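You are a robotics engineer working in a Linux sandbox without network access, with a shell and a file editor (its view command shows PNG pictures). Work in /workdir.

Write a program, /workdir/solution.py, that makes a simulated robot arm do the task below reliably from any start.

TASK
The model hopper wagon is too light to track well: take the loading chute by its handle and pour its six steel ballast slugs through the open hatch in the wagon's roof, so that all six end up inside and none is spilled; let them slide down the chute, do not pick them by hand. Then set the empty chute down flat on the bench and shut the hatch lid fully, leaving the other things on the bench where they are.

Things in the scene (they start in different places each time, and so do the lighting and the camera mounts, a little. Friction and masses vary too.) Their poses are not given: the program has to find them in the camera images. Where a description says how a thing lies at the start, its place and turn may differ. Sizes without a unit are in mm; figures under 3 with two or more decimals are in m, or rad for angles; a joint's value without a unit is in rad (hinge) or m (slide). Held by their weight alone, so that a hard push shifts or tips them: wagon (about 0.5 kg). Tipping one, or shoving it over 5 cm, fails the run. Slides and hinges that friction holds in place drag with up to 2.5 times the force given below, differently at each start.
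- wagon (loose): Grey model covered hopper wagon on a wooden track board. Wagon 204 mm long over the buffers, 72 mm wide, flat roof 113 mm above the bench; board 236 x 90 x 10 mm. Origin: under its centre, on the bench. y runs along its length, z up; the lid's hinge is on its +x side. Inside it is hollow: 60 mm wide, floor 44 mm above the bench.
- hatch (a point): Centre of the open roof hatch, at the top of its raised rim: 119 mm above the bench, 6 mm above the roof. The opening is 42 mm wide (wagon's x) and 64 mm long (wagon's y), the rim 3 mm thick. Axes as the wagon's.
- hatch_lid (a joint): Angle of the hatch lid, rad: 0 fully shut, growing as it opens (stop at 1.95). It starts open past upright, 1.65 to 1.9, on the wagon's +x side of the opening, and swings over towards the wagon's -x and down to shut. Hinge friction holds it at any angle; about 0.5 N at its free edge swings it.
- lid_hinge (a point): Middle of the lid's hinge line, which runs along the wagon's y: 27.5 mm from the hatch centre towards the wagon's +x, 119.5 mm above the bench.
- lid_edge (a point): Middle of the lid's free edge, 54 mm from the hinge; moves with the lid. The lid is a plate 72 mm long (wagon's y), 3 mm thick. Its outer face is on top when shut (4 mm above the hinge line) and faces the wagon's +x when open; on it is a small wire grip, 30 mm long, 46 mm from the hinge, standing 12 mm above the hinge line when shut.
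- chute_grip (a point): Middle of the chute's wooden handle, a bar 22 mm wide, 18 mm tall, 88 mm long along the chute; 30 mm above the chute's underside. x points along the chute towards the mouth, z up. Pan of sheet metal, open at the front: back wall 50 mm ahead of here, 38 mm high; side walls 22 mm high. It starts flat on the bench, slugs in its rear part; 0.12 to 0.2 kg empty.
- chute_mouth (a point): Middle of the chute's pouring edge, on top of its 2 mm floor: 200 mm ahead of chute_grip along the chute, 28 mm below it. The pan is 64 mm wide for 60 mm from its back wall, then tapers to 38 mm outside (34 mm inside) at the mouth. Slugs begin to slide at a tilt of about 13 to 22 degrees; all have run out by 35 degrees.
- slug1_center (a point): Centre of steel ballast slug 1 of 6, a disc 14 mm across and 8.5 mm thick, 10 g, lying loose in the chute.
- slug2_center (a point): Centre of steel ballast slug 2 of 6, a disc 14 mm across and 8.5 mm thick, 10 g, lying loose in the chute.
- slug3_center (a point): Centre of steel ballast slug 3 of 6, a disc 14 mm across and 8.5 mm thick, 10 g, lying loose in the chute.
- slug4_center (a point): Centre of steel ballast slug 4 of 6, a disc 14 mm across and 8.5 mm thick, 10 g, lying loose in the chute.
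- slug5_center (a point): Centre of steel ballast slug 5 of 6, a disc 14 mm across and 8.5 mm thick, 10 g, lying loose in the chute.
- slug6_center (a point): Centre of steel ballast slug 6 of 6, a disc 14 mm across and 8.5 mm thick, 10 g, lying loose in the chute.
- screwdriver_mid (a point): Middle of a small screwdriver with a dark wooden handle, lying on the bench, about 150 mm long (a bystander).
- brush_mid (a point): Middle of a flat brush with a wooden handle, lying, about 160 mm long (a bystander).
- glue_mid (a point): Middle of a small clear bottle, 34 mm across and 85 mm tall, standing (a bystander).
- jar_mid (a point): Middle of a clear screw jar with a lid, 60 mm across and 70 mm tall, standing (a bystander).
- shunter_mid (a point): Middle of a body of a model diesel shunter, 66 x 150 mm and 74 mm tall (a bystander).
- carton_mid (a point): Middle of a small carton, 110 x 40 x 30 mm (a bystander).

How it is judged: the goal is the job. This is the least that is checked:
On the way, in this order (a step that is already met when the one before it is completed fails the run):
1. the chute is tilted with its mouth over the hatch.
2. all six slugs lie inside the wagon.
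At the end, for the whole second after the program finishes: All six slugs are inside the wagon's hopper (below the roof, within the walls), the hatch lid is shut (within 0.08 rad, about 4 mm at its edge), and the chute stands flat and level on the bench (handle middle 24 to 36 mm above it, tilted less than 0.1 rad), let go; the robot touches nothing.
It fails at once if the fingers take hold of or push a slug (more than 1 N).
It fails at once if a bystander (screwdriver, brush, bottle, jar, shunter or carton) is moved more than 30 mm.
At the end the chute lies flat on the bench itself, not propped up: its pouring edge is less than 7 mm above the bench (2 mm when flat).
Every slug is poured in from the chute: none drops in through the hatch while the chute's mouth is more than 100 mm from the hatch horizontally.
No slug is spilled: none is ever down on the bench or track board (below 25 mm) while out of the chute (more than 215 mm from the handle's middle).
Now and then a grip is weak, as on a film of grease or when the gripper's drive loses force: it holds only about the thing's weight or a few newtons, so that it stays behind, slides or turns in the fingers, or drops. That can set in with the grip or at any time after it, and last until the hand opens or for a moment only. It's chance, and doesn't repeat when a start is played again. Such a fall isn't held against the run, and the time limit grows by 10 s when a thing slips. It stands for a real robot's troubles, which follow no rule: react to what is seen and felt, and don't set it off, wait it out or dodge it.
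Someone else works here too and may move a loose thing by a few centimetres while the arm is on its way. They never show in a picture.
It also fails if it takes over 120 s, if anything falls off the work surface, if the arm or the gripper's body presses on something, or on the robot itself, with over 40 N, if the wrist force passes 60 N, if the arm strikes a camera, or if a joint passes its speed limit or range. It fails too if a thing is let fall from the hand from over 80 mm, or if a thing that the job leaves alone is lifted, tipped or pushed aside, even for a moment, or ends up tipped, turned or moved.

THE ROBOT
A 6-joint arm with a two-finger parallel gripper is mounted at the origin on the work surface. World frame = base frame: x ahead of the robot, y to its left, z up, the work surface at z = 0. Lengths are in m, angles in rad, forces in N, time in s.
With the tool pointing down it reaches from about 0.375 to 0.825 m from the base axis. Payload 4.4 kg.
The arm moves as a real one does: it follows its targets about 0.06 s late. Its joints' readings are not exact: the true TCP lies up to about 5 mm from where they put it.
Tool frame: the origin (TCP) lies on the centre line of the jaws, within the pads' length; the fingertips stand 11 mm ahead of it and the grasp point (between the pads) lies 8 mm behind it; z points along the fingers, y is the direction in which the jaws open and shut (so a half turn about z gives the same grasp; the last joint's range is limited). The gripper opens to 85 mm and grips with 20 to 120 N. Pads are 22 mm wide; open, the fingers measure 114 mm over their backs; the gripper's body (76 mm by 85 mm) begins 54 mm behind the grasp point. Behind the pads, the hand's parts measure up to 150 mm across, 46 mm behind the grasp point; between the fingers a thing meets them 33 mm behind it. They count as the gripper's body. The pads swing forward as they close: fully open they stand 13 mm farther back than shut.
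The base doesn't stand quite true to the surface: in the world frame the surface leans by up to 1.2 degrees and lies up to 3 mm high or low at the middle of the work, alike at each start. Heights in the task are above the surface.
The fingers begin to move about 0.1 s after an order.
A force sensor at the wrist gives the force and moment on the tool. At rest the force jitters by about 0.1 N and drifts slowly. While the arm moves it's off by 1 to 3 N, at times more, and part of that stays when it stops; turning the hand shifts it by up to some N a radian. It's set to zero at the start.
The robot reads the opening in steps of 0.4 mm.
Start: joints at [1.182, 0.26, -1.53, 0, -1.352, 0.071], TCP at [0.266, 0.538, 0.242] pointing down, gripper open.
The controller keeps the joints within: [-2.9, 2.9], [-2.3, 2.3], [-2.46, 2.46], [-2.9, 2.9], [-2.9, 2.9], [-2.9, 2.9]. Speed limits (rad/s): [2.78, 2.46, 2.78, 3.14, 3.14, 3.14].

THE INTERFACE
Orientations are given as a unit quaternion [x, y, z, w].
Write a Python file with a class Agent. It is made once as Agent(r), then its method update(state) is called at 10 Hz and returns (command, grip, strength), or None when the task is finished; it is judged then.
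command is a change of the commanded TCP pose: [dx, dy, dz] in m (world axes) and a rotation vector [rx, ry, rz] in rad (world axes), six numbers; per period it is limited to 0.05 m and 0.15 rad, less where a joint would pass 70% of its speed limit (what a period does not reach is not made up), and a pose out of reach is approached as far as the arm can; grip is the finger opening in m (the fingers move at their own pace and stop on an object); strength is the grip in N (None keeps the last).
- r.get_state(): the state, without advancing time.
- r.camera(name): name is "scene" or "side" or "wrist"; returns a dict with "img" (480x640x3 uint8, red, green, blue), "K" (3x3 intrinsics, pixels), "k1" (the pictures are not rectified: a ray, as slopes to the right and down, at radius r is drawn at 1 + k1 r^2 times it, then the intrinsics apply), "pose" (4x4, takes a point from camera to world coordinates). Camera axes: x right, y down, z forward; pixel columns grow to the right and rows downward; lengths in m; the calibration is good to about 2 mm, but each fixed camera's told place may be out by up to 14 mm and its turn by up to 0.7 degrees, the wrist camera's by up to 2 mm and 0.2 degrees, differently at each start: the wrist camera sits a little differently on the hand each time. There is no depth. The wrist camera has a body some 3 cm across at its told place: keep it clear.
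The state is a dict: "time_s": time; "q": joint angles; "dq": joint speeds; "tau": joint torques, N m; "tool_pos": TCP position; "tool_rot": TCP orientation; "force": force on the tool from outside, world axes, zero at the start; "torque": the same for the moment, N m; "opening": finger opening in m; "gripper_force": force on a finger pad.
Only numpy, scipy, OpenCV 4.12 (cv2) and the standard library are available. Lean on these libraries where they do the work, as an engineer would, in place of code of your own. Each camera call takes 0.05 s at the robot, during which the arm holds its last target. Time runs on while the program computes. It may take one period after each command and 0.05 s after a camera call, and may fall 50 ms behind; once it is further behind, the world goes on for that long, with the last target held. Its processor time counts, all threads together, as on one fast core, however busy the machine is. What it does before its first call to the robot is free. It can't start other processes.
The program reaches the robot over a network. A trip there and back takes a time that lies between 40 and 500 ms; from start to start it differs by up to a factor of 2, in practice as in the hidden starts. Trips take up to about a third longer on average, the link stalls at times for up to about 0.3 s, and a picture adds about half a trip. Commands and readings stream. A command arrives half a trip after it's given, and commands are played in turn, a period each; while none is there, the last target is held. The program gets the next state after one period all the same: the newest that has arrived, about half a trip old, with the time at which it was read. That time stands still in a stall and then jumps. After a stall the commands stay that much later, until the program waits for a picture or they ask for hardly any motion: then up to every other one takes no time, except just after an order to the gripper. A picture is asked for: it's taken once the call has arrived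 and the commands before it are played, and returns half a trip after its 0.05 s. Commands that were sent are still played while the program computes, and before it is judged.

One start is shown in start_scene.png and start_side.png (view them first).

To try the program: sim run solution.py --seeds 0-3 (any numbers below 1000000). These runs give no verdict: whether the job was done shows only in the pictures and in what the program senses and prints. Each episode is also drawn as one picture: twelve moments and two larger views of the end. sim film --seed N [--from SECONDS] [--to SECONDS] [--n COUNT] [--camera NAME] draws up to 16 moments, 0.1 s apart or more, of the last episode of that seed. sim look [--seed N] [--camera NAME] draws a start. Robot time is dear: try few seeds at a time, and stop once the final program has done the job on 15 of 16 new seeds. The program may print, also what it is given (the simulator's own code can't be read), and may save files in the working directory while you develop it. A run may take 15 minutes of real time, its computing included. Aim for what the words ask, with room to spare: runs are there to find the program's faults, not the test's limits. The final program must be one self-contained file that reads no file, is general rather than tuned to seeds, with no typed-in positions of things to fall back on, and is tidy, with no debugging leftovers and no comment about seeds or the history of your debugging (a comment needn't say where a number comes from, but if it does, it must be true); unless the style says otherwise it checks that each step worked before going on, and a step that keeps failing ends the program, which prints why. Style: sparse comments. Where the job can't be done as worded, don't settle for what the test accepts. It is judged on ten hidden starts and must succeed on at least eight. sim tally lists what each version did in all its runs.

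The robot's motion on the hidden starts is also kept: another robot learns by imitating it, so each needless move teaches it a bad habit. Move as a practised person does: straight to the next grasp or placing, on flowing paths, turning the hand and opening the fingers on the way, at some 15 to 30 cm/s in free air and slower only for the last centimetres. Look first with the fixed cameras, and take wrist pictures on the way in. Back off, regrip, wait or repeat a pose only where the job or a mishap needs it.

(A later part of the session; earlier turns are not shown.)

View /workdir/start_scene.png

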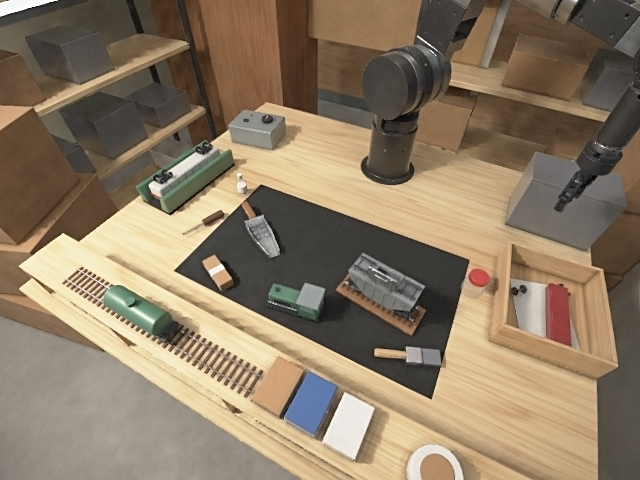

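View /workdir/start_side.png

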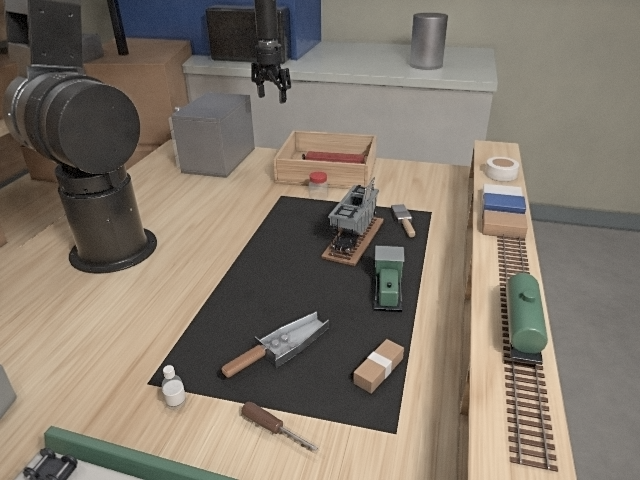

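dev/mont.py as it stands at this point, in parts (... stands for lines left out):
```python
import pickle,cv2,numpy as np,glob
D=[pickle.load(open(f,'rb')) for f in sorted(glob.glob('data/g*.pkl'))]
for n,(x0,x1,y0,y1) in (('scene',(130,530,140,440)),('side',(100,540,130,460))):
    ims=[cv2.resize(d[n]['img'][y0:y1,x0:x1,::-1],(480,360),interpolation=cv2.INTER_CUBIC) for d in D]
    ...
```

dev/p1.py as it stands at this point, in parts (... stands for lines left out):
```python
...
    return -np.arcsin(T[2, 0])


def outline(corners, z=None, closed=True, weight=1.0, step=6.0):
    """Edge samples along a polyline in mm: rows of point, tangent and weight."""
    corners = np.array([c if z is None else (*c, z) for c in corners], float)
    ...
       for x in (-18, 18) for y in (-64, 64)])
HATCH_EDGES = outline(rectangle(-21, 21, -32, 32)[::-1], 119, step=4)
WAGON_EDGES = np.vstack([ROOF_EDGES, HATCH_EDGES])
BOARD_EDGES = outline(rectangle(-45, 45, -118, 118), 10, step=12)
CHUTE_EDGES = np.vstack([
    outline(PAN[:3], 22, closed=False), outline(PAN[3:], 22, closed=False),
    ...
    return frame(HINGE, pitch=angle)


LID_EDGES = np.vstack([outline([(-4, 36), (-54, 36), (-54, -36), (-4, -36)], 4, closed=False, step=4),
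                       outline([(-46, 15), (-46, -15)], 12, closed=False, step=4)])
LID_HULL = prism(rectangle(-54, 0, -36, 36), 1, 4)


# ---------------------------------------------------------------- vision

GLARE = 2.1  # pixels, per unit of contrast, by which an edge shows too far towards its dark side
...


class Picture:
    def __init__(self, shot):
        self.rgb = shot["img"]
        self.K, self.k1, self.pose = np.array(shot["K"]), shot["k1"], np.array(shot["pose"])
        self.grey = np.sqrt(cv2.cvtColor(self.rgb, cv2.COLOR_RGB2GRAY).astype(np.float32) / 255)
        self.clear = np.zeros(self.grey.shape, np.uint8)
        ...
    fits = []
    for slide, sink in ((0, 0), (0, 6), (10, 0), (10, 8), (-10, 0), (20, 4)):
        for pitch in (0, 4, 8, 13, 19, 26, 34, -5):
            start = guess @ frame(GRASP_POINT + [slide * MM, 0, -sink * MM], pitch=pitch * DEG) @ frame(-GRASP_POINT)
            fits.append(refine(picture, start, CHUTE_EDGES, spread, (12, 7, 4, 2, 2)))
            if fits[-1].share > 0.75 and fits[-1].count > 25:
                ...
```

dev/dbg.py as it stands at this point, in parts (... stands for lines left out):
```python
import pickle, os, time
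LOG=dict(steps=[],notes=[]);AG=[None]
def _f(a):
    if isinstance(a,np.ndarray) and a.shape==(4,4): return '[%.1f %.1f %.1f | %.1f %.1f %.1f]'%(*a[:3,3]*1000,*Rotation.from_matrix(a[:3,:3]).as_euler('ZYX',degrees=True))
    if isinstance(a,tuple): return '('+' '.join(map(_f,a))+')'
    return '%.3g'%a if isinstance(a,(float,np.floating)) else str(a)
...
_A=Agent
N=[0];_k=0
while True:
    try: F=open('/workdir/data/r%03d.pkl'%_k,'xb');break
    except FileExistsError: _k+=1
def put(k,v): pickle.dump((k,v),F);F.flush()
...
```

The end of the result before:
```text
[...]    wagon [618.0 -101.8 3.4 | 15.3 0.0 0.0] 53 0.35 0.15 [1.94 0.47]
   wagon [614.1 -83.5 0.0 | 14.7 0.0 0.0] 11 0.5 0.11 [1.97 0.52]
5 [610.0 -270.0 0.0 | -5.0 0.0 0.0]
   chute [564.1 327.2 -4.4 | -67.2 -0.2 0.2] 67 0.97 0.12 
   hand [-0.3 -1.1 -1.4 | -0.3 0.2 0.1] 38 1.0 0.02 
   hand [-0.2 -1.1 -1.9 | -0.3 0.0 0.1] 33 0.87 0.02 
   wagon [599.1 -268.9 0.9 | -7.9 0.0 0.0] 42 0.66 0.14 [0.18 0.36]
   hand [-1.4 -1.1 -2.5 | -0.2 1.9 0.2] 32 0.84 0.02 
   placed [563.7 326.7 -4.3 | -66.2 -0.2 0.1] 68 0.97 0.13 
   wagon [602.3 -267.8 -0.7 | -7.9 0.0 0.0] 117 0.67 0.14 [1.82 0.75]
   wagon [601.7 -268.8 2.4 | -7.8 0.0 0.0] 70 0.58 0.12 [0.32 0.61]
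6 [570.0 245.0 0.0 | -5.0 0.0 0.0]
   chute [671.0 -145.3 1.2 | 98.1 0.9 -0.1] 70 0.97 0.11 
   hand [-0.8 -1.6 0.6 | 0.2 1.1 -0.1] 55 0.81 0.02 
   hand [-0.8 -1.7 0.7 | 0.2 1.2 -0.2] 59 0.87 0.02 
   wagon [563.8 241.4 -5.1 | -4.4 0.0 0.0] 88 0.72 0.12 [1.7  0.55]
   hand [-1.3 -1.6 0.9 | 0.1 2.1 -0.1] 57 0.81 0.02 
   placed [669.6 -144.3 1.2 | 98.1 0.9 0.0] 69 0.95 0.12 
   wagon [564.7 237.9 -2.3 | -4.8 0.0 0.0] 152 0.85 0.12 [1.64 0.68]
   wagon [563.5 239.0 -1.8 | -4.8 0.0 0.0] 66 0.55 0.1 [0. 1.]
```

```bash
cd /workdir; cat > dev/t6.py <<'E'
from t5 import *
def slug_sign(picture, chute):
    cell=0.5*MM
    xs, ys = np.arange(58*MM, 200*MM, cell), np.arange(-28*MM, 28.1*MM, cell)
    view = picture.top_view(chute, xs, ys, 7*MM)
    grey = cv2.GaussianBlur(view(picture.grey), (0, 0), sigmaX=2.0, sigmaY=1.2)
    inside = (np.abs(ys) < np.interp(xs, [0.11, 0.2], [0.024, 0.011])[:, None]) & (xs[:, None] > 0.07) & (xs[:, None] < 0.19)
    inside &= cv2.erode(view(picture.clear), np.ones((13, 5), np.uint8)) > 0
    bend = np.abs(cv2.Sobel(grey, cv2.CV_32F, 0, 2, ksize=3))*inside
    m=cv2.blur(np.minimum(bend,.04), (17, 25))
    return m.max()*1000, np.hstack([grey*255,np.minimum(bend*8000,255)]).astype(np.uint8)
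ims=[]
for k in map(int,sys.argv[1:]):
  L=run(k);o=[]
  for n in L['notes']:
    if n['tag'] in('hand','chute','placed'):
        p=pic(L['shots'][n['shot']],n['opening']);T=n['draw'][0][0]
        if n['tag']=='hand': T=locate_in_hand(p,T).pose
        v,im=slug_sign(p,T);o.append('%s %.1f'%(n['tag'],v));ims.append(im)
  print(k,*o)
cv2.imwrite('pics/v.png',grid(ims,10))
E
python3 dev/t6.py 1 2 3 4 5 6;  for k in 1 2 5 6; do python3 - $k <<'E'
import sys;sys.path.insert(0,'dev')
from t5 import *
L=run(int(sys.argv[1]));n=[n for n in L['notes'] if n['tag']=='press'][0];W=n['wagon']
for st,p,o in L['steps']:
    if n['t']-2.4<st['time_s']<n['t']+.7:
        T=np.eye(4);T[:3,:3]=Rotation.from_quat(st['tool_rot']).as_matrix();T[:3,3]=st['tool_pos']
        print('%.1f/%.0f'%(apply(np.linalg.inv(W)@T,[-.011,0,.0087])[2]*1000-123.5,st['force'][2]),end=' ')
print()
E
done
```

View /workdir/pics/v.png

```text
1 chute 22.8 hand 23.9 hand 26.3 hand 1.1 placed 1.4
2 chute 23.9 hand 23.3 hand 26.3 hand 5.0 placed 3.1
3 chute 24.4 hand 24.7 hand 23.5 hand 2.1 placed 1.7
4 chute 20.5 hand 19.4 hand 21.9 hand 4.2 placed 2.1
5 chute 27.0 hand 21.6 hand 23.2 hand 2.0 placed 7.0
6 chute 24.7 hand 21.2 hand 19.4 hand 4.8 placed 2.5
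10.5/1 8.3/1 6.2/1 4.7/1 4.1/1 4.1/0 4.1/1 4.1/1 4.2/0 3.3/1 2.2/0 1.8/1 1.8/1 1.8/1 1.9/0 1.5/1 0.7/1 0.0/1 -0.6/1 -0.7/1 -0.6/0 -0.6/1 -0.9/2 -1.6/14 -1.6/16 -1.6/16 -1.6/16 -1.7/17 -1.2/4 3.3/-1 10.8/-1 
4.7/1 4.4/1 4.3/1 4.3/1 4.3/1 3.4/1 2.2/1 2.0/1 2.0/1 2.0/1 2.1/0 1.6/1 1.2/1 0.5/1 -0.2/1 -0.3/1 -0.3/1 -0.7/1 -1.3/1 -2.3/1 -2.5/1 -2.4/0 -2.3/0 -2.4/1 -3.4/15 -3.5/19 -3.6/19 -3.5/19 -3.5/19 -3.2/9 -0.5/-1 8.5/-0 
7.1/0 7.1/1 5.9/1 5.0/1 4.4/1 4.3/1 4.3/1 4.3/1 4.2/1 3.4/1 2.3/1 1.9/1 1.9/1 1.8/1 1.9/0 1.9/0 1.4/1 0.7/1 0.3/1 -0.0/1 -0.5/1 -0.6/1 -0.6/1 -0.9/5 -1.2/10 -1.6/21 -1.6/21 -1.6/21 -1.6/21 -0.4/-0 1.7/-0 
6.3/2 5.5/2 4.5/2 4.3/1 4.3/1 4.3/1 4.4/1 3.7/2 2.5/2 2.0/2 1.9/2 2.0/2 2.0/1 1.9/2 1.4/2 0.9/2 -0.1/1 -0.4/2 -0.4/2 -0.3/1 -0.3/1 -0.8/2 -2.1/2 -2.4/7 -2.4/7 -2.4/7 -2.4/7 -2.4/7 -2.6/10 -1.6/0 8.2/-0
```

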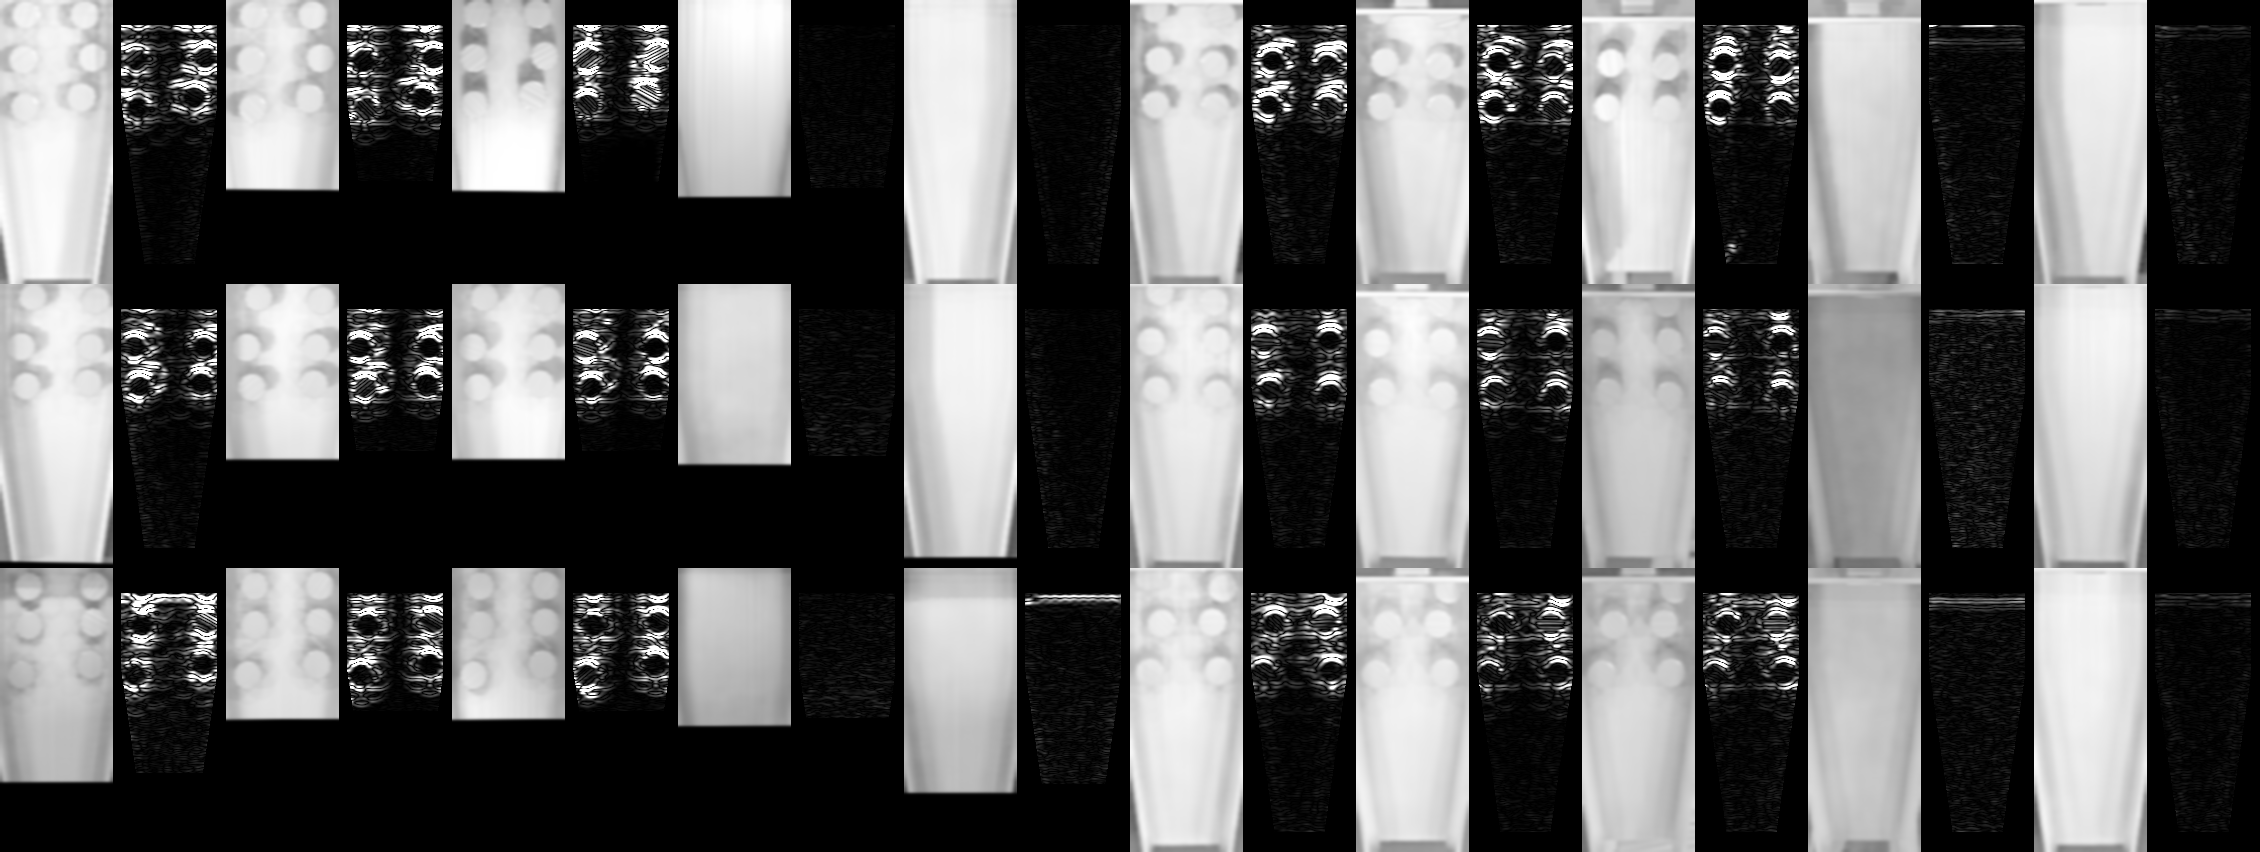

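```bash
cd /workdir; cat > dev/t7.py <<'E'
from t5 import *
outer = np.vstack([outline(rectangle(-35, 35, -90, 90), 113, step=12), BOARD_EDGES])
top=np.vstack([outline([(-54,36),(-54,-36)],2.5,False,step=4),outline([(-54,36),(-14,36)],2.5,False,step=5),outline([(-54,-36),(-14,-36)],2.5,False,step=5)])
for d in load('data/g*.pkl'):
    ps=[Picture(d['scene']),Picture(d['side'])];o=[]
    W,s=find_on_bench(ps,outer,WAGON_COLOURS,frame([.55,0,0]),(.27,.45),np.arange(-90,90,5)*DEG)
    for p in ps:
        T,s1=find_on_bench([p],outer,WAGON_COLOURS,W,(.035,.06),np.arange(-6,7,2)*DEG)
        T=refine(p,T,outer,np.array([.01,.01,.003,.01,.01,.05]),(2,2,1)).pose
        o+=[s1]+[max(edge_score(p,T@frame(yaw=y)@lid_frame(a),top) for a in np.arange(1.62,1.95,.04)) for y in (0,np.pi)]
    print(round(s,2),np.round(o,2))
E
python3 dev/t7.py
```

```text
2.53 [2.66 0.87 0.49 2.52 0.98 0.44]
2.65 [2.89 0.9  0.06 2.42 0.91 0.43]
2.69 [2.68 0.93 0.09 2.62 0.94 0.58]
2.63 [2.86 0.86 0.08 2.46 0.99 0.14]
2.71 [2.82 0.97 0.18 2.54 0.91 0.35]
2.27 [2.71 1.   0.22 1.98 1.   0.16]
2.72 [2.94 0.99 0.15 2.46 0.74 0.21]
2.57 [2.68 0.82 0.28 2.48 0.99 0.44]
2.63 [2.71 1.   0.06 2.52 0.78 0.2 ]
2.28 [2.58 0.9  0.6  2.02 1.   0.17]
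2.51 [2.79 0.93 0.08 2.43 0.95 0.29]
2.68 [2.89 0.93 0.13 2.36 0.93 0.22]
2.73 [2.98 0.98 0.07 2.96 0.94 0.44]
2.51 [2.82 0.94 0.06 2.15 0.99 0.15]
2.81 [2.81 0.87 0.24 2.98 0.99 0.66]
2.6 [2.97 0.91 0.12 2.16 0.78 0.13]
```

```bash
cd /workdir; python3 - <<'E'
p1=open('dev/p1.py').read();p2=open('dev/p2.py').read()
p1=p1.replace('''def outline(corners''','''def level(T, point):
    """The upright pose that has the same heading as T and keeps one of its points in place."""
    upright = frame(yaw=heading(T))
    upright[:3, 3] = apply(T, point) - apply(upright, point)
    return upright


def about(point, **angles):
    return frame(point, **angles) @ frame(-np.asarray(point))


def outline(corners''',1)
p1=p1.replace("BOARD_EDGES = outline(rectangle(-45, 45, -118, 118), 10, step=12)","WAGON_OUTLINE = np.vstack([outline(rectangle(-35, 35, -90, 90), 113, step=12),\n                           outline(rectangle(-45, 45, -118, 118), 10, step=12)])")
p1=p1.replace("HINGE = ","HATCH = np.array([0, 0, 119]) * MM\nHINGE = ",1)
a=p1.index("LID_EDGES =");b=p1.index("# ---------------------------------------------------------------- vision")
p1=p1[:a]+'''LID_EDGES = outline([(-14, 36), (-54, 36), (-54, -36), (-14, -36)], 3, closed=False, step=4)


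'''+p1[b:]
p1=p1.replace("start = guess @ frame(GRASP_POINT + [slide * MM, 0, -sink * MM], pitch=pitch * DEG) @ frame(-GRASP_POINT)","start = guess @ frame([slide * MM, 0, -sink * MM]) @ about(GRASP_POINT, pitch=pitch * DEG)")
p1=p1.replace("""    def __init__(self, shot):
        self.rgb = shot["img"]
""","""    def __init__(self, shot):
        self.rgb = np.ascontiguousarray(shot["img"])
""")
vis='''

def find_wagon_near(picture, guess, half):
    """Pose of the wagon in one fixed camera, or None if it doesn't show."""
    rough, score = find_on_bench([picture], WAGON_OUTLINE, WAGON_COLOURS, guess, half, np.arange(-18, 19, 3) * DEG)
    spread = np.array([0.01, 0.01, 1e-4, 1e-3, 1e-3, 0.05])
    return refine(picture, rough, WAGON_OUTLINE, spread, (2, 2)).pose if score > 1.5 else None


def lid_evidence(picture, wagon, angles):
    """How well the lid's outline shows at the best of these angles, from 0 to 1."""
    profiles = (picture.edge_profiles(wagon @ lid_frame(angle), LID_EDGES, 1) for angle in angles)
    return max(np.minimum(np.abs(step).max(1) / 0.1, 1)[seen].sum() / max(seen.sum(), len(seen) / 2)
               for _, _, step, seen in profiles)


def slugs_show(picture, chute):
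    """The bare pan is brushed lengthwise, so only a slug makes sharp changes along it."""
    xs, ys = np.arange(60, 200, 0.5) * MM, np.arange(-28, 28.1, 0.5) * MM
    view = picture.top_view(chute, xs, ys, 7 * MM)
    grey = cv2.GaussianBlur(view(picture.grey), (0, 0), sigmaX=2.0, sigmaY=1.2)
    inside = np.abs(ys) < np.interp(xs, [0.11, 0.2], [0.024, 0.011])[:, None]
    inside &= ((xs > 0.08) & (xs < 0.188))[:, None] & (cv2.erode(view(picture.clear), np.ones((13, 5))) > 0)
    bend = np.abs(cv2.Sobel(grey, cv2.CV_32F, 0, 2)) * inside
    return cv2.blur(np.minimum(bend, 0.04), (17, 25)).max() > 0.011


'''
arm=p2[p2.index("def tall_things"):p2.index("# ---------------------------------------------------------------- the job")]
arm=arm.replace('''JOINT_LOW = np.array([-2.8, -2.2, -2.42, -2.6, -2.6, -2.89])
JOINT_HIGH = np.array([2.8, 2.2, -0.45, 2.6, -0.4, 2.89])
''','''JOINT_LOW = np.array([-2.8, -2.2, -2.455, -2.7, -2.7, -2.897])
JOINT_HIGH = np.array([2.8, 2.2, -0.3, 2.7, -0.28, 2.897])  # short of a straight elbow or wrist
JOINT_SPARE = np.array([0.1, 0.1, 0.07, 0.1, 0.12, 0.015])
''')
arm=arm.replace('''def joint_margin(poses):
    q = joints(poses)
    return np.minimum(q - JOINT_LOW, JOINT_HIGH - q).min(1)''','''def joint_margin(poses, spare=0.0):
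    q = joints(poses)
    return (np.minimum(q - JOINT_LOW, JOINT_HIGH - q) - spare).min()''')
arm=arm.replace('''def wagon_clearance(poses, spheres, wagon):
    centres = apply(np.linalg.inv(wagon), spheres_along(poses, spheres))[:, :, None]''','''def wagon_gaps(poses, spheres, wagon):
    """Distance to the wagon for each pose and each sphere."""
    centres = apply(np.linalg.inv(wagon), spheres_along(poses, spheres))[:, :, None]''').replace("return (distance.min(-1) - spheres[:, 3]).min(1)","return distance.min(-1) - spheres[:, 3]")
arm=arm.replace('''def sweep(a, b):''','''def bystander_gaps(pose, spheres, obstacles):
    offsets = spheres_along(pose, spheres)[0][:, None] - obstacles
    offsets[..., 2] = np.maximum(offsets[..., 2] - 0.008, 0)
    return np.linalg.norm(offsets, axis=-1).min(1, initial=1.0) - spheres[:, 3]


def with_chute(held):
    """Spheres that cover the hand and the chute in it."""
    return np.vstack([HAND, np.c_[apply(held, CHUTE_POINTS), np.zeros(len(CHUTE_POINTS))]])


def above(pose, height, pitch=0.0):
    return pose + [0, 0, height, 0, pitch, 0]


def sweep(a, b):''')
arm=arm.replace("DOWN = frame","PERIOD = 0.1\nDOWN = frame")
job='''# ---------------------------------------------------------------- the job

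FAST, BRISK, SLOW = 0.28, 0.14, 0.05
CARRY_TILT, POUR_TILT = -9 * DEG, 37 * DEG
VIEW_HEIGHT = 0.085
APPROACH_OPENING, FULL_OPENING, LID_OPENING = 0.056, 0.085, 0.046
FIRM, GENTLE = 110, 30
TRIES = 4


class Failure(Exception):
    """The job can't be finished."""


class Mishap(Exception):
    """The chute has to be taken again."""


class ChuteLost(Mishap):
    """The chute has to be found again first."""


def grasp_offset(lean):
    """The chute in the tool frame. Leaning the hand back lets the wrist camera see along the pan."""
    return np.linalg.inv(frame(GRASP_POINT, pitch=-lean) @ DOWN @ frame([0, 0, 0.008]))


def pouring(wagon, way, tilt, aside=0.0, up=0.0, ahead=0.0):
    """The chute lengthwise over the roof, angled a little clear of the lid, its mouth just inside the hatch."""
    mouth = [-1 * MM - aside, way * (ahead - 15 * MM), 129 * MM + up]
    return wagon @ frame(mouth, way * 85 * DEG, tilt) @ frame(-MOUTH)


def watching(wagon, way, lean):
    """The carried chute beside the hatch, where the wrist camera sees past it onto the roof."""
    return pouring(wagon, way, CARRY_TILT, aside=0.09, up=0.035, ahead=max(0.0, 0.13 * (26 * DEG - lean)))


class Agent:
    def __init__(self, r):
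        self.robot = r
        self.state = r.get_state()
        start = frame(self.state["tool_pos"])
        start[:3, :3] = Rotation.from_quat(self.state["tool_rot"]).as_matrix()
        self.pose = hand_pose(start)
        self.opening, self.strength = FULL_OPENING, FIRM
        self.carrying = self.emptied = False
        self.script = self.job()

    def update(self, state):
        self.state = state
        try:
            goal = next(self.script)
        except StopIteration:
            return None
        except Failure as failure:
            print("Giving up:", failure)
            return None
        before, after = tool_frames([self.pose, goal])[:, :3, :3]
        command = np.r_[goal[:3] - self.pose[:3], Rotation.from_matrix(after @ before.T).as_rotvec()]
        self.pose = goal
        return command, self.opening, self.strength

    def job(self):
        self.survey()
        for _ in range(TRIES + 1):
            try:
                yield from self.empty_chute()
                break
            except Mishap as mishap:
                print(f"At {self.state['time_s']:.1f} s: {mishap}")
                if isinstance(mishap, ChuteLost):
                    yield from self.stand_back()
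                    self.survey()
        else:
            raise Failure("the chute could not be emptied and put back")
        yield from self.shut_lid()
        print("Done: the chute is empty and flat on the bench, and the lid is shut.")

    def empty_chute(self):
        yield from self.approach()
        if self.emptied:
            return
        yield from self.pick_up()
        yield from self.carry_to_wagon()
        yield from self.pour()
        yield from self.put_back()

    # ---- moving

    def follow(self, path):
        for pose in path:
            step = pose - self.pose
            yield pose
            if self.carrying and self.state["opening"] < 0.012:
                for share in (0.8, 0.6, 0.4, 0.2):
                    yield self.pose + share * step
                raise ChuteLost("the chute slipped out of the fingers")

    def move(self, *legs, blend=0.8):
        yield from self.follow(flow(self.pose, legs, blend))

    def wait(self, periods):
        yield from self.follow([self.pose] * periods)

    def creep(self, depth, force):
        """Go on straight down until this much more force is felt, never far ahead of the arm's last reading."""
        bottom, rest, time = self.pose[2] - depth, self.state["force"][2], None
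        for _ in range(60):
            if self.state["force"][2] - rest > force:
                return True
            if self.pose[2] < bottom:
                break
            fresh, time = self.state["time_s"] != time, self.state["time_s"]
            lead = self.state["tool_pos"][2] - self.pose[2]
            yield above(self.pose, -fresh * np.clip(2.2 * MM - lead, 0, 0.5 * MM))
        return False

    def travel(self, goal, speed=FAST, first=(), last=()):
        """Go to a pose by the lowest way that stays above the bystanders and clear of the wagon."""
        spheres = with_chute(self.held) if self.carrying else HAND
        ends = [first[-1][0] if first else self.pose, goal]
        fixed = np.array([self.pose, *ends, last[-1][0] if last else goal])
        best, best_score = None, -np.inf
        for height in np.arange(0.15 if self.carrying else 0.13, 0.29, 0.02):
            vias = [above(pose, max(0.0, height - pose[2])) for pose in ends]
            if self.carrying:
                vias = [above(via, 0, CARRY_TILT - dip(tool_frames(via)[0] @ self.held)) for via in vias]
            path = flow(self.pose, [*first, (vias[0], speed), (vias[1], speed), (goal, speed), *last])
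            # Near its ends the way may be as close to the wagon as the ends themselves are.
            away = np.linalg.norm((spheres_along(path, spheres)[:, None] - spheres_along(fixed, spheres))[..., :2], axis=-1)
            wanted = np.minimum(0.028, (wagon_gaps(fixed, spheres, self.wagon) - 0.008 + 0.25 * away).min(1))
            shortfall = min(0.0, (wagon_gaps(path, spheres, self.wagon) - wanted).min()) + min(0.0, joint_margin(path))
            if shortfall - 0.04 * height > best_score:
                best, best_score = path, shortfall - 0.04 * height
            if shortfall == 0:
                break
        yield from self.follow(best)

    def stand_back(self):
        self.carrying, self.opening = False, FULL_OPENING
        yield from self.wait(3)
        yield from self.move((np.r_[self.pose[:2], 0.3, self.pose[3], 0, 0], BRISK))

    def holding(self, chute, near=None):
        return hand_pose(chute @ np.linalg.inv(self.held), near)

    # ---- looking

    def look(self):
        """A wrist picture with the fingers left out, and the tool's frame when it was taken."""
        picture = Picture(self.robot.camera("wrist"))
        self.state = self.robot.get_state()
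        tool = picture.pose @ np.linalg.inv(MOUNT)
        gap = self.state["opening"] / MM / 2
        picture.hide(tool, [prism(rectangle(-11, 11, s * gap, s * (gap + 12)), -45, 9) for s in (-1, 1)]
                     + [prism(rectangle(-40, 18, -75, 75), -70, -45)], 2)
        return picture, tool

    def survey(self):
        pictures = [Picture(self.robot.camera(name)) for name in ("scene", "side")]
        bench = frame([0.55, 0, 0]), (0.27, 0.45)
        wagon, score = find_on_bench(pictures, WAGON_OUTLINE, WAGON_COLOURS, *bench, np.arange(-90, 90, 5) * DEG)
        if score < 1.2:
            raise Failure("the wagon is not in sight")
        views = [find_wagon_near(picture, wagon, (0.035, 0.05)) for picture in pictures]
        lid_side = [sum(lid_evidence(picture, view @ frame(yaw=turn), np.arange(1.65, 1.95, 0.05))
                        for picture, view in zip(pictures, views) if view is not None) for turn in (0, np.pi)]
        self.wagon = (wagon if views[0] is None else views[0]) @ frame(yaw=np.pi * np.argmax(lid_side))
        for picture, view in zip(pictures, views):
            picture.hide(wagon if view is None else view, WAGON_HULLS, 2)
        self.chute, score = find_on_bench(pictures, CHUTE_EDGES[::2], CHUTE_COLOURS, *bench,
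                                          np.arange(-180, 180, 4) * DEG)
        if score < 1.2:
            raise Failure("the chute is not in sight")
        for picture in pictures:
            picture.hide(self.chute, CHUTE_HULLS, 3)
        self.obstacles = tall_things(*pictures)
        self.scene_error = None

    def glance_at_wagon(self):
        """Follow the wagon with the scene camera, in case it has been moved."""
        picture = Picture(self.robot.camera("scene"))
        picture.pose[:3, 3] += self.scene_error
        wagon = find_wagon_near(picture, self.wagon, (0.06, 0.06))
        if wagon is not None:
            self.wagon = wagon
        self.state = self.robot.get_state()

    def see_wagon(self, picture, edges=WAGON_EDGES):
        fit = locate(picture, self.wagon, edges)
        if fit.count < 32 or fit.share < 0.45:
            self.glance_at_wagon()
            return False
        self.wagon = level(fit.pose, HATCH)
        return True

    def see_in_hand(self, picture, tool):
        """Update the chute's pose in the hand; returns how far its mouth has slipped."""
        fit = locate_in_hand(picture, tool @ self.held)
        if fit.count < 15 or fit.share < 0.4:
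            raise ChuteLost("the chute is not seen in the hand")
        slip = np.linalg.norm(apply(fit.pose, MOUTH) - apply(tool @ self.held, MOUTH))
        self.held = np.linalg.inv(tool) @ fit.pose
        return slip

    # ---- planning

    def pour_ways(self, held, lean, start, spare=0.0):
        """Directions along the wagon in which the arm can pour, each with the hand pose to go to first."""
        ways = {}
        for way in (-1, 1):
            stages = [watching(self.wagon, way, lean)] + [pouring(self.wagon, way, t) for t in (0, POUR_TILT + 0.1)]
            poses = [hand_pose(T @ np.linalg.inv(held)) for T in stages]
            if joint_margin(np.vstack([sweep(start, poses[0]), poses]), spare) > 0:
                ways[way] = poses[0]
        return ways

    def grasps(self, held, near):
        """Hand poses on the handle. Where the last joint can't turn far enough,
        the closing fingers swing the chute the rest of the way."""
        square = hand_pose(self.chute @ np.linalg.inv(held), near)
        sense = np.sign(joints(square)[0, 5])
        swings = np.arange(0, 21, 2) * DEG
        for turns, sense in ((0, sense), (sense, -sense))[:2 if near is None else 1]:
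            places = [self.chute @ about([0.08, 0, 0], yaw=sense * swing) for swing in swings]
            poses = np.array([hand_pose(T @ np.linalg.inv(held), square[3] + 2 * np.pi * turns) for T in places])
            last_joint = np.abs(joints(np.vstack([poses, above(poses, 0.15, CARRY_TILT)]))[:, 5]).reshape(2, -1)
            for k in np.flatnonzero(last_joint.max(0) < 2.875)[:1]:
                yield poses[k], places[k], swings[k]

    def plan_grasp(self, near=None):
        """Lean the hand as far as the arm's reach and the things around the handle allow."""
        options = []
        for lean in np.arange(38, 1, -4) * DEG:
            held = grasp_offset(lean)
            for grasp, place, swing in self.grasps(held, near):
                stages = np.array([grasp, above(grasp, VIEW_HEIGHT), above(grasp, 0.15, CARRY_TILT)])
                ways = self.pour_ways(held, lean, stages[-1], JOINT_SPARE)
                if not ways or joint_margin(stages, JOINT_SPARE) < 0:
                    continue
                spheres = with_chute(held)
                gaps = np.minimum(wagon_gaps(stages, spheres, self.wagon).min(0),
                                  bystander_gaps(grasp, spheres, self.obstacles))
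                crowding = np.maximum(0.0, 0.016 - gaps).sum()
                turn = min(abs(pose[3] - grasp[3]) for pose in ways.values())
                options.append((4 * swing + 40 * crowding + 0.1 * turn - lean, lean, grasp, place, swing))
            if options and min(option[0] for option in options) < 4 * DEG - lean + 0.05:
                break
        if not options:
            raise Failure("the chute or the hatch is out of reach")
        _, self.lean, self.grasp, self.place, self.swing = min(options, key=lambda option: option[0])
        self.held = grasp_offset(self.lean)
        self.opening = FULL_OPENING if self.swing else APPROACH_OPENING

    # ---- steps

    def see_chute(self):
        """Find the chute on the bench from just above its handle."""
        picture, _ = self.look()
        fit = locate(picture, self.chute, CHUTE_EDGES)
        if fit.count < 30 or fit.share < 0.55:
            raise ChuteLost("the chute is not where it should be")
        chute = level(fit.pose, GRASP_POINT)
        if self.scene_error is None:
            error = (chute[:3, 3] - self.chute[:3, 3]) * [1, 1, 0]
            self.scene_error = error * (np.linalg.norm(error) < 0.024)
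            self.wagon = frame(self.scene_error) @ self.wagon
            self.obstacles = self.obstacles + self.scene_error
        self.chute, self.bench_lean = chute, np.linalg.inv(chute) @ fit.pose
        self.emptied = self.emptied and not slugs_show(picture, fit.pose)
        if self.emptied and (fit.pose[2, 2] < np.cos(4 * DEG) or apply(fit.pose, GRASP_POINT)[2] > 0.045):
            raise Failure("the chute is propped up on something")

    def approach(self):
        over_handle = np.linalg.norm(self.pose[:2] - self.chute[:2, 3]) < 0.06 and self.pose[2] < 0.13
        if not over_handle:
            self.plan_grasp()
            yield from self.travel(above(self.grasp, VIEW_HEIGHT))
        elif self.pose[2] < self.grasp[2] + VIEW_HEIGHT - 0.01:
            yield from self.move((above(self.grasp, VIEW_HEIGHT), BRISK))
        self.see_chute()

    def pick_up(self):
        if wagon_gaps([self.pose, self.grasp], HAND, self.wagon).min() < 0.05:
            self.glance_at_wagon()
        try:
            self.plan_grasp(self.pose[3])
        except Failure:
            raise ChuteLost("the chute has been turned out of the wrist's range") from None
        self.strength = FIRM
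        yield from self.move((above(self.grasp, 0.045), BRISK), (above(self.grasp, 0.012), BRISK),
                             (self.grasp, SLOW), blend=0.7)
        while self.swing and self.opening > 0.02:
            self.opening -= 0.006
            yield self.pose
        self.opening = 0.0
        yield self.pose
        self.glance_at_wagon()
        for _ in range(15):
            if self.state["gripper_force"] > 20 or self.state["opening"] < 0.012:
                break
            yield self.pose
        if not 0.017 < self.state["opening"] < 0.026:
            yield from self.let_go()
            raise Mishap("the fingers missed the handle")

        self.chute, self.place = self.place, self.place @ self.bench_lean
        yield from self.move((above(self.grasp, 0.02), 0.08), blend=0.5)
        picture, tool = self.look()
        self.see_in_hand(picture, tool)
        lifted = apply(np.linalg.inv(self.place) @ tool @ self.held, [[0.05, 0, 0], MOUTH])[:, 2]
        if lifted.min() < 0.006:
            yield from self.move((above(self.pose, -np.clip(lifted[0] - 0.004, 0, 0.017)), SLOW), blend=0.5)
            yield from self.let_go()
            raise Mishap("the chute slipped as it was lifted")
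        self.carrying = True

    def let_go(self):
        self.carrying, self.opening = False, APPROACH_OPENING
        yield from self.wait(3)

    def carry_to_wagon(self):
        for attempt in range(TRIES):
            ways = self.pour_ways(self.held, self.lean, above(self.pose, max(0.0, 0.17 - self.pose[2])))
            if not ways:
                yield from self.put_back()
                raise Mishap("the hatch can't be reached with this grip")
            self.way = min(ways, key=lambda way: 0.2 * abs(ways[way][3] - self.pose[3])
                           + np.linalg.norm(ways[way][:3] - self.pose[:3]))
            yield from self.travel(above(ways[self.way], 0.015 * attempt), 0.24)
            picture, tool = self.look()
            slip = self.see_in_hand(picture, tool)
            picture.hide(tool @ self.held, CHUTE_HULLS)
            if slip > 0.012:
                print(f"At {self.state['time_s']:.1f} s: the chute's mouth has slipped by {slip / MM:.0f} mm")
            if self.see_wagon(picture) and slip < 0.012 and joint_margin([self.tilted(0), self.tilted(POUR_TILT)]) > 0:
                return
        yield from self.put_back()
        raise Failure("the chute could not be lined up with the hatch")

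    def tilted(self, tilt, **offsets):
        return self.holding(pouring(self.wagon, self.way, tilt, **offsets), self.pose[3])

    def pour(self):
        legs = [(self.tilted(0, up=0.012, aside=0.012), BRISK), (self.tilted(3 * DEG, up=0.005), 0.06),
                (self.tilted(10 * DEG), 0.05)]
        legs += [(self.tilted(tilt), 0.035) for tilt in np.linspace(10 * DEG, POUR_TILT, 6)[1:]]
        for _ in range(TRIES):
            yield from self.move(*legs)
            yield from self.wait(2)
            picture, tool = self.look()
            slip = self.see_in_hand(picture, tool)
            self.emptied = not slugs_show(picture, tool @ self.held)
            if self.emptied:
                break
            print(f"At {self.state['time_s']:.1f} s: slugs are stuck in the chute")
            legs = [(self.tilted(POUR_TILT + 6 * DEG, ahead=ahead), 0.2) for ahead in (0.004, -0.004, 0.0)]
        else:
            raise Failure("the slugs stay stuck in the chute")
        for _ in range(TRIES):
            if slip < 0.012:
                break
            print(f"At {self.state['time_s']:.1f} s: the chute's mouth has slipped by {slip / MM:.0f} mm")
            yield from self.move((self.tilted(10 * DEG, up=0.04), BRISK))
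            slip = self.see_in_hand(*self.look())

    def put_back(self):
        """Set the chute down where it was taken from, mouth first, keeping off the wagon."""
        down = self.holding(self.place @ about(GRASP_POINT, pitch=1 * DEG), self.grasp[3])
        away = np.r_[down[:2] - self.wagon[:2, 3], np.zeros(4)]
        for _ in range(8):
            if wagon_gaps(down, with_chute(self.held), self.wagon).min() > 0.003:
                break
            down = down + 0.004 * away / np.linalg.norm(away)
        tilt = dip(tool_frames(self.pose)[0] @ self.held)
        first = [(self.tilted(20 * DEG, up=0.03, aside=0.01), BRISK)] if tilt > 25 * DEG else []
        yield from self.travel(above(down, 0.04), first=first, last=[(above(down, 0.015), 0.1), (above(down, 0.006), 0.03)])
        self.strength = GENTLE
        yield from self.creep(0.014, 3.5)
        yield from self.let_go()
        yield from self.move((above(down, VIEW_HEIGHT), BRISK))
        poured = self.emptied
        self.see_chute()
        if poured and not self.emptied:
            raise Mishap("slugs are left in the chute")

    def fingertips(self, x, z, lean=15 * DEG):
        """Hand pose with the fingertips' leading edge at this place on the wagon, astride the lid's wire grip."""
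        outward = self.wagon[:2, 0] @ self.wagon[:2, 3] > 0
        return hand_pose(self.wagon @ frame([x, 0, z], pitch=-lean)
                         @ frame([0.011, 0, 0.0087], 0 if outward else np.pi) @ DOWN)

    def shut_lid(self):
        """Push near the free edge and a little towards the hinge, so as not to tip the wagon."""
        self.opening = LID_OPENING
        arc = [apply(lid_frame(angle), [-radius, 0, 0.004]) for angle, radius in
               zip(np.linspace(75 * DEG, 0.06, 8), np.linspace(0.043, 0.038, 8))]
        for attempt in range(TRIES):
            yield from self.travel(self.fingertips(-0.005, 0.205 + 0.01 * attempt, 0))
            if not self.see_wagon(self.look()[0], ROOF_EDGES if attempt else WAGON_EDGES):
                continue
            yield from self.move((self.fingertips(0.068, 0.197, 10 * DEG), BRISK), (self.fingertips(0.072, 0.162), 0.1),
                                 *[(self.fingertips(x, z), 0.06) for x, _, z in arc])
            pressed = yield from self.creep(0.009, 3.5)
            yield from self.move((self.fingertips(-0.04, 0.17), BRISK), blend=0.6)
            picture, _ = self.look()
            wagon = locate(picture, self.wagon, ROOF_EDGES, 0.03).pose
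            shut = lid_evidence(picture, wagon, (0.0, 0.03))
            ajar = lid_evidence(picture, wagon, np.arange(0.15, 0.8, 0.04))
            if shut > ajar - (0.3 if pressed else 0.0):
                return
            print(f"At {self.state['time_s']:.1f} s: the lid is not shut")
        raise Failure("the lid could not be shut")
'''
open('solution.py','w').write(p1.rstrip('\n')+'\n'+vis+arm+job)
E
cat > dev/dbg.py <<'E'


import pickle
AG=[None];N=[0];_k=0
while True:
    try: F=open('/workdir/data/r%03d.pkl'%_k,'xb');break
    except FileExistsError: _k+=1
def put(k,v): pickle.dump((k,v),F);F.flush()
def _f(a):
    if isinstance(a,np.ndarray) and a.shape==(4,4): return '[%.1f %.1f %.1f | %.1f %.1f %.1f]'%(*a[:3,3]*1000,*Rotation.from_matrix(a[:3,:3]).as_euler('ZYX',degrees=True))
    return '%.3g'%a if isinstance(a,(float,np.floating)) else str(a)
def note(tag,*a,draw=()):
    ag=AG[0];print('%.1f'%ag.state['time_s'],tag,*map(_f,a))
    put('notes',dict(tag=tag,t=ag.state['time_s'],a=a,draw=draw,shot=N[0]-1 if draw else None,held=getattr(ag,'held',None),wagon=getattr(ag,'wagon',None),opening=ag.state['opening']))
class _R:
    def __init__(s,r): s.r=r
    def get_state(s): return s.r.get_state()
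    def camera(s,n):
        c=s.r.camera(n);put('shots',dict(c,name=n));N[0]+=1;return c
def _w(name,fn):
    o=globals()[name]
    def g(*a,**k):
        r=o(*a,**k);fn(r,*a);return r
    globals()[name]=g
_w('locate',lambda r,p,g,e,*_:note('chute' if e is CHUTE_EDGES else 'wagon',r.pose if e is CHUTE_EDGES else level(r.pose,HATCH),r.count,r.share,'from',g,draw=[(r.pose,e)]))
_w('locate_in_hand',lambda r,p,g:note('hand',np.linalg.inv(p.pose@np.linalg.inv(MOUNT)@grasp_offset(AG[0].lean))@r.pose,r.count,r.share,*(['mouth',np.linalg.inv(AG[0].wagon)@r.pose@frame(MOUTH)] if dip(r.pose)>.4 else []),draw=[(r.pose,CHUTE_EDGES)]))
_w('find_on_bench',lambda r,p,*a:note('glance',r[0],r[1]) if len(p)==1 and AG[0].state['time_s']>3 else 0)
_w('lid_evidence',lambda r,p,w,a:note('lid',r) if a[0]<1 else 0)
_A=Agent
class Agent(_A):
    def __init__(s,r): AG[0]=s;print('log',_k);_A.__init__(s,_R(r))
    def plan_grasp(s,near=None):
        _A.plan_grasp(s,near);note('plan',s.lean/DEG,s.swing/DEG,wagon_gaps(s.grasp,HAND,s.wagon).min(),bystander_gaps(s.grasp,HAND,s.obstacles).min())
    def creep(s,*a):
        z=s.pose[2];t=s.state['time_s'];r=yield from _A.creep(s,*a);note('creep',r,(s.pose[2]-z)/MM,s.state['time_s']-t);return r
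    def update(s,st):
        o=_A.update(s,st);put('steps',(st,s.pose.copy(),s.opening))
        return o
E
echo 'cat solution.py dev/dbg.py > dev/dev.py; cp solution.py dev/lib.py; cp solution.py dev/p1.py' > dev/b.sh; cp dev/p1.py dev/p1_old.py; sh dev/b.sh
cat > dev/t4.py <<'E'
from u import *
import time
from lib import *
class R:
    def __init__(s,d): s.d=d
    def get_state(s): return s.d['s0']
    def camera(s,n): return s.d[n]
def rep(a,paths):
    P=np.array(paths);sp=with_chute(a.held) if a.carrying else HAND
    return '(n %d zmax %.2f gap %.3f jm %.2f)'%(len(P),P[:,2].max(),wagon_gaps(P,sp,a.wagon).min(),joint_margin(P))
def go(a,g):
    P=[]
    for p in g: P.append(p);a.pose=p
    return rep(a,P)
for k,d in enumerate(load('data/g*.pkl')):
    a=Agent(R(d));t=time.process_time();a.survey();t1=time.process_time();a.plan_grasp();t2=time.process_time()
    o=go(a,a.travel(above(a.grasp,.085)));a.pose=above(a.grasp,.02);a.carrying=True
    ways=a.pour_ways(a.held,a.lean,above(a.pose,.12));a.way=min(ways,key=lambda way:0.2*abs(ways[way][3]-a.pose[3])+np.linalg.norm(ways[way][:3]-a.pose[:3]))
    o+=go(a,a.travel(ways[a.way],.24));a.pose=a.tilted(POUR_TILT)
    o+=go(a,a.travel(above(a.grasp,.04),first=[(a.tilted(20*DEG,up=.03,aside=.01),BRISK)]));a.carrying=False;a.pose=above(a.grasp,.085)
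    o+=go(a,a.travel(a.fingertips(-.005,.205,0)))
    print(k,'yaw %.0f lean %.0f swing %.0f'%(heading(a.wagon)/DEG,a.lean/DEG,a.swing/DEG),'by %.3f'%bystander_gaps(a.grasp,HAND,a.obstacles).min(),o,'%.2f %.2f'%(t1-t,t2-t1))
E
python3 dev/t4.py
```

```text
0 yaw -16 lean 26 swing 20 by 0.093 (n 43 zmax 0.24 gap 0.037 jm 0.04)(n 40 zmax 0.16 gap 0.031 jm 0.03)(n 46 zmax 0.26 gap 0.008 jm 0.03)(n 39 zmax 0.23 gap 0.032 jm 0.04) 0.83 0.10
1 yaw -13 lean 14 swing 0 by 0.244 (n 32 zmax 0.24 gap 0.085 jm 0.21)(n 27 zmax 0.16 gap 0.031 jm 0.09)(n 36 zmax 0.26 gap 0.008 jm 0.11)(n 23 zmax 0.21 gap 0.027 jm 0.21) 0.59 0.08
2 yaw 15 lean 34 swing 0 by 0.107 (n 34 zmax 0.24 gap 0.216 jm 0.31)(n 40 zmax 0.16 gap 0.035 jm 0.25)(n 45 zmax 0.26 gap 0.008 jm 0.25)(n 40 zmax 0.23 gap 0.032 jm 0.31) 0.59 0.02
3 yaw 3 lean 38 swing 0 by 0.032 (n 34 zmax 0.24 gap 0.025 jm 0.36)(n 34 zmax 0.23 gap 0.011 jm 0.29)(n 35 zmax 0.26 gap 0.008 jm 0.30)(n 33 zmax 0.23 gap 0.025 jm 0.36) 0.56 0.08
4 yaw -15 lean 26 swing 0 by 0.050 (n 39 zmax 0.24 gap 0.030 jm 0.73)(n 35 zmax 0.23 gap 0.020 jm 0.33)(n 35 zmax 0.26 gap 0.008 jm 0.51)(n 23 zmax 0.23 gap 0.032 jm 0.73) 0.59 0.04
5 yaw -7 lean 10 swing 0 by 0.016 (n 23 zmax 0.24 gap 0.445 jm 0.86)(n 29 zmax 0.16 gap 0.037 jm 0.55)(n 33 zmax 0.26 gap 0.008 jm 0.82)(n 32 zmax 0.21 gap 0.029 jm 0.90) 0.57 0.08
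6 yaw -4 lean 38 swing 0 by 0.049 (n 41 zmax 0.24 gap 0.038 jm 0.60)(n 32 zmax 0.16 gap 0.036 jm 0.44)(n 36 zmax 0.26 gap 0.008 jm 0.55)(n 35 zmax 0.23 gap 0.032 jm 0.59) 0.59 0.01
7 yaw -10 lean 38 swing 0 by 0.133 (n 24 zmax 0.24 gap 0.111 jm 0.42)(n 39 zmax 0.23 gap 0.035 jm 0.42)(n 39 zmax 0.26 gap 0.008 jm 0.45)(n 26 zmax 0.23 gap 0.032 jm 0.36) 0.59 0.01
8 yaw 9 lean 38 swing 0 by 0.229 (n 34 zmax 0.24 gap 0.084 jm 0.09)(n 33 zmax 0.16 gap 0.034 jm 0.08)(n 45 zmax 0.26 gap 0.008 jm 0.08)(n 26 zmax 0.21 gap 0.031 jm 0.09) 0.62 0.01
9 yaw 10 lean 26 swing 20 by 0.063 (n 28 zmax 0.24 gap 0.333 jm 0.04)(n 35 zmax 0.16 gap 0.042 jm 0.03)(n 39 zmax 0.26 gap 0.008 jm 0.03)(n 35 zmax 0.23 gap 0.032 jm 0.04) 0.60 0.10
10 yaw -12 lean 22 swing 0 by 0.019 (n 41 zmax 0.24 gap 0.047 jm 0.68)(n 23 zmax 0.16 gap 0.043 jm 0.48)(n 29 zmax 0.26 gap 0.008 jm 0.66)(n 27 zmax 0.21 gap 0.029 jm 0.70) 0.62 0.06
11 yaw -17 lean 38 swing 0 by 0.116 (n 43 zmax 0.24 gap 0.051 jm 0.65)(n 39 zmax 0.21 gap 0.042 jm 0.23)(n 42 zmax 0.26 gap 0.008 jm 0.38)(n 38 zmax 0.23 gap 0.032 jm 0.50) 0.62 0.01
12 yaw -11 lean 38 swing 0 by 0.106 (n 28 zmax 0.24 gap 0.081 jm 0.57)(n 30 zmax 0.17 gap 0.036 jm 0.52)(n 33 zmax 0.26 gap 0.008 jm 0.53)(n 27 zmax 0.21 gap 0.028 jm 0.57) 0.60 0.01
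13 yaw -9 lean 38 swing 0 by 0.081 (n 33 zmax 0.24 gap 0.238 jm 0.47)(n 25 zmax 0.16 gap 0.038 jm 0.42)(n 29 zmax 0.26 gap 0.008 jm 0.44)(n 33 zmax 0.21 gap 0.030 jm 0.47) 0.59 0.01
14 yaw 14 lean 18 swing 0 by 0.021 (n 31 zmax 0.24 gap 0.134 jm 0.83)(n 38 zmax 0.23 gap 0.036 jm 0.32)(n 55 zmax 0.26 gap 0.008 jm -0.26)(n 23 zmax 0.23 gap 0.032 jm 0.84) 0.57 0.05
15 yaw -15 lean 2 swing 0 by 0.003 (n 47 zmax 0.24 gap 0.031 jm 0.74)(n 36 zmax 0.21 gap 0.040 jm 0.07)(n 36 zmax 0.26 gap 0.008 jm 0.37)(n 33 zmax 0.23 gap 0.032 jm 0.65) 0.58 0.09
```

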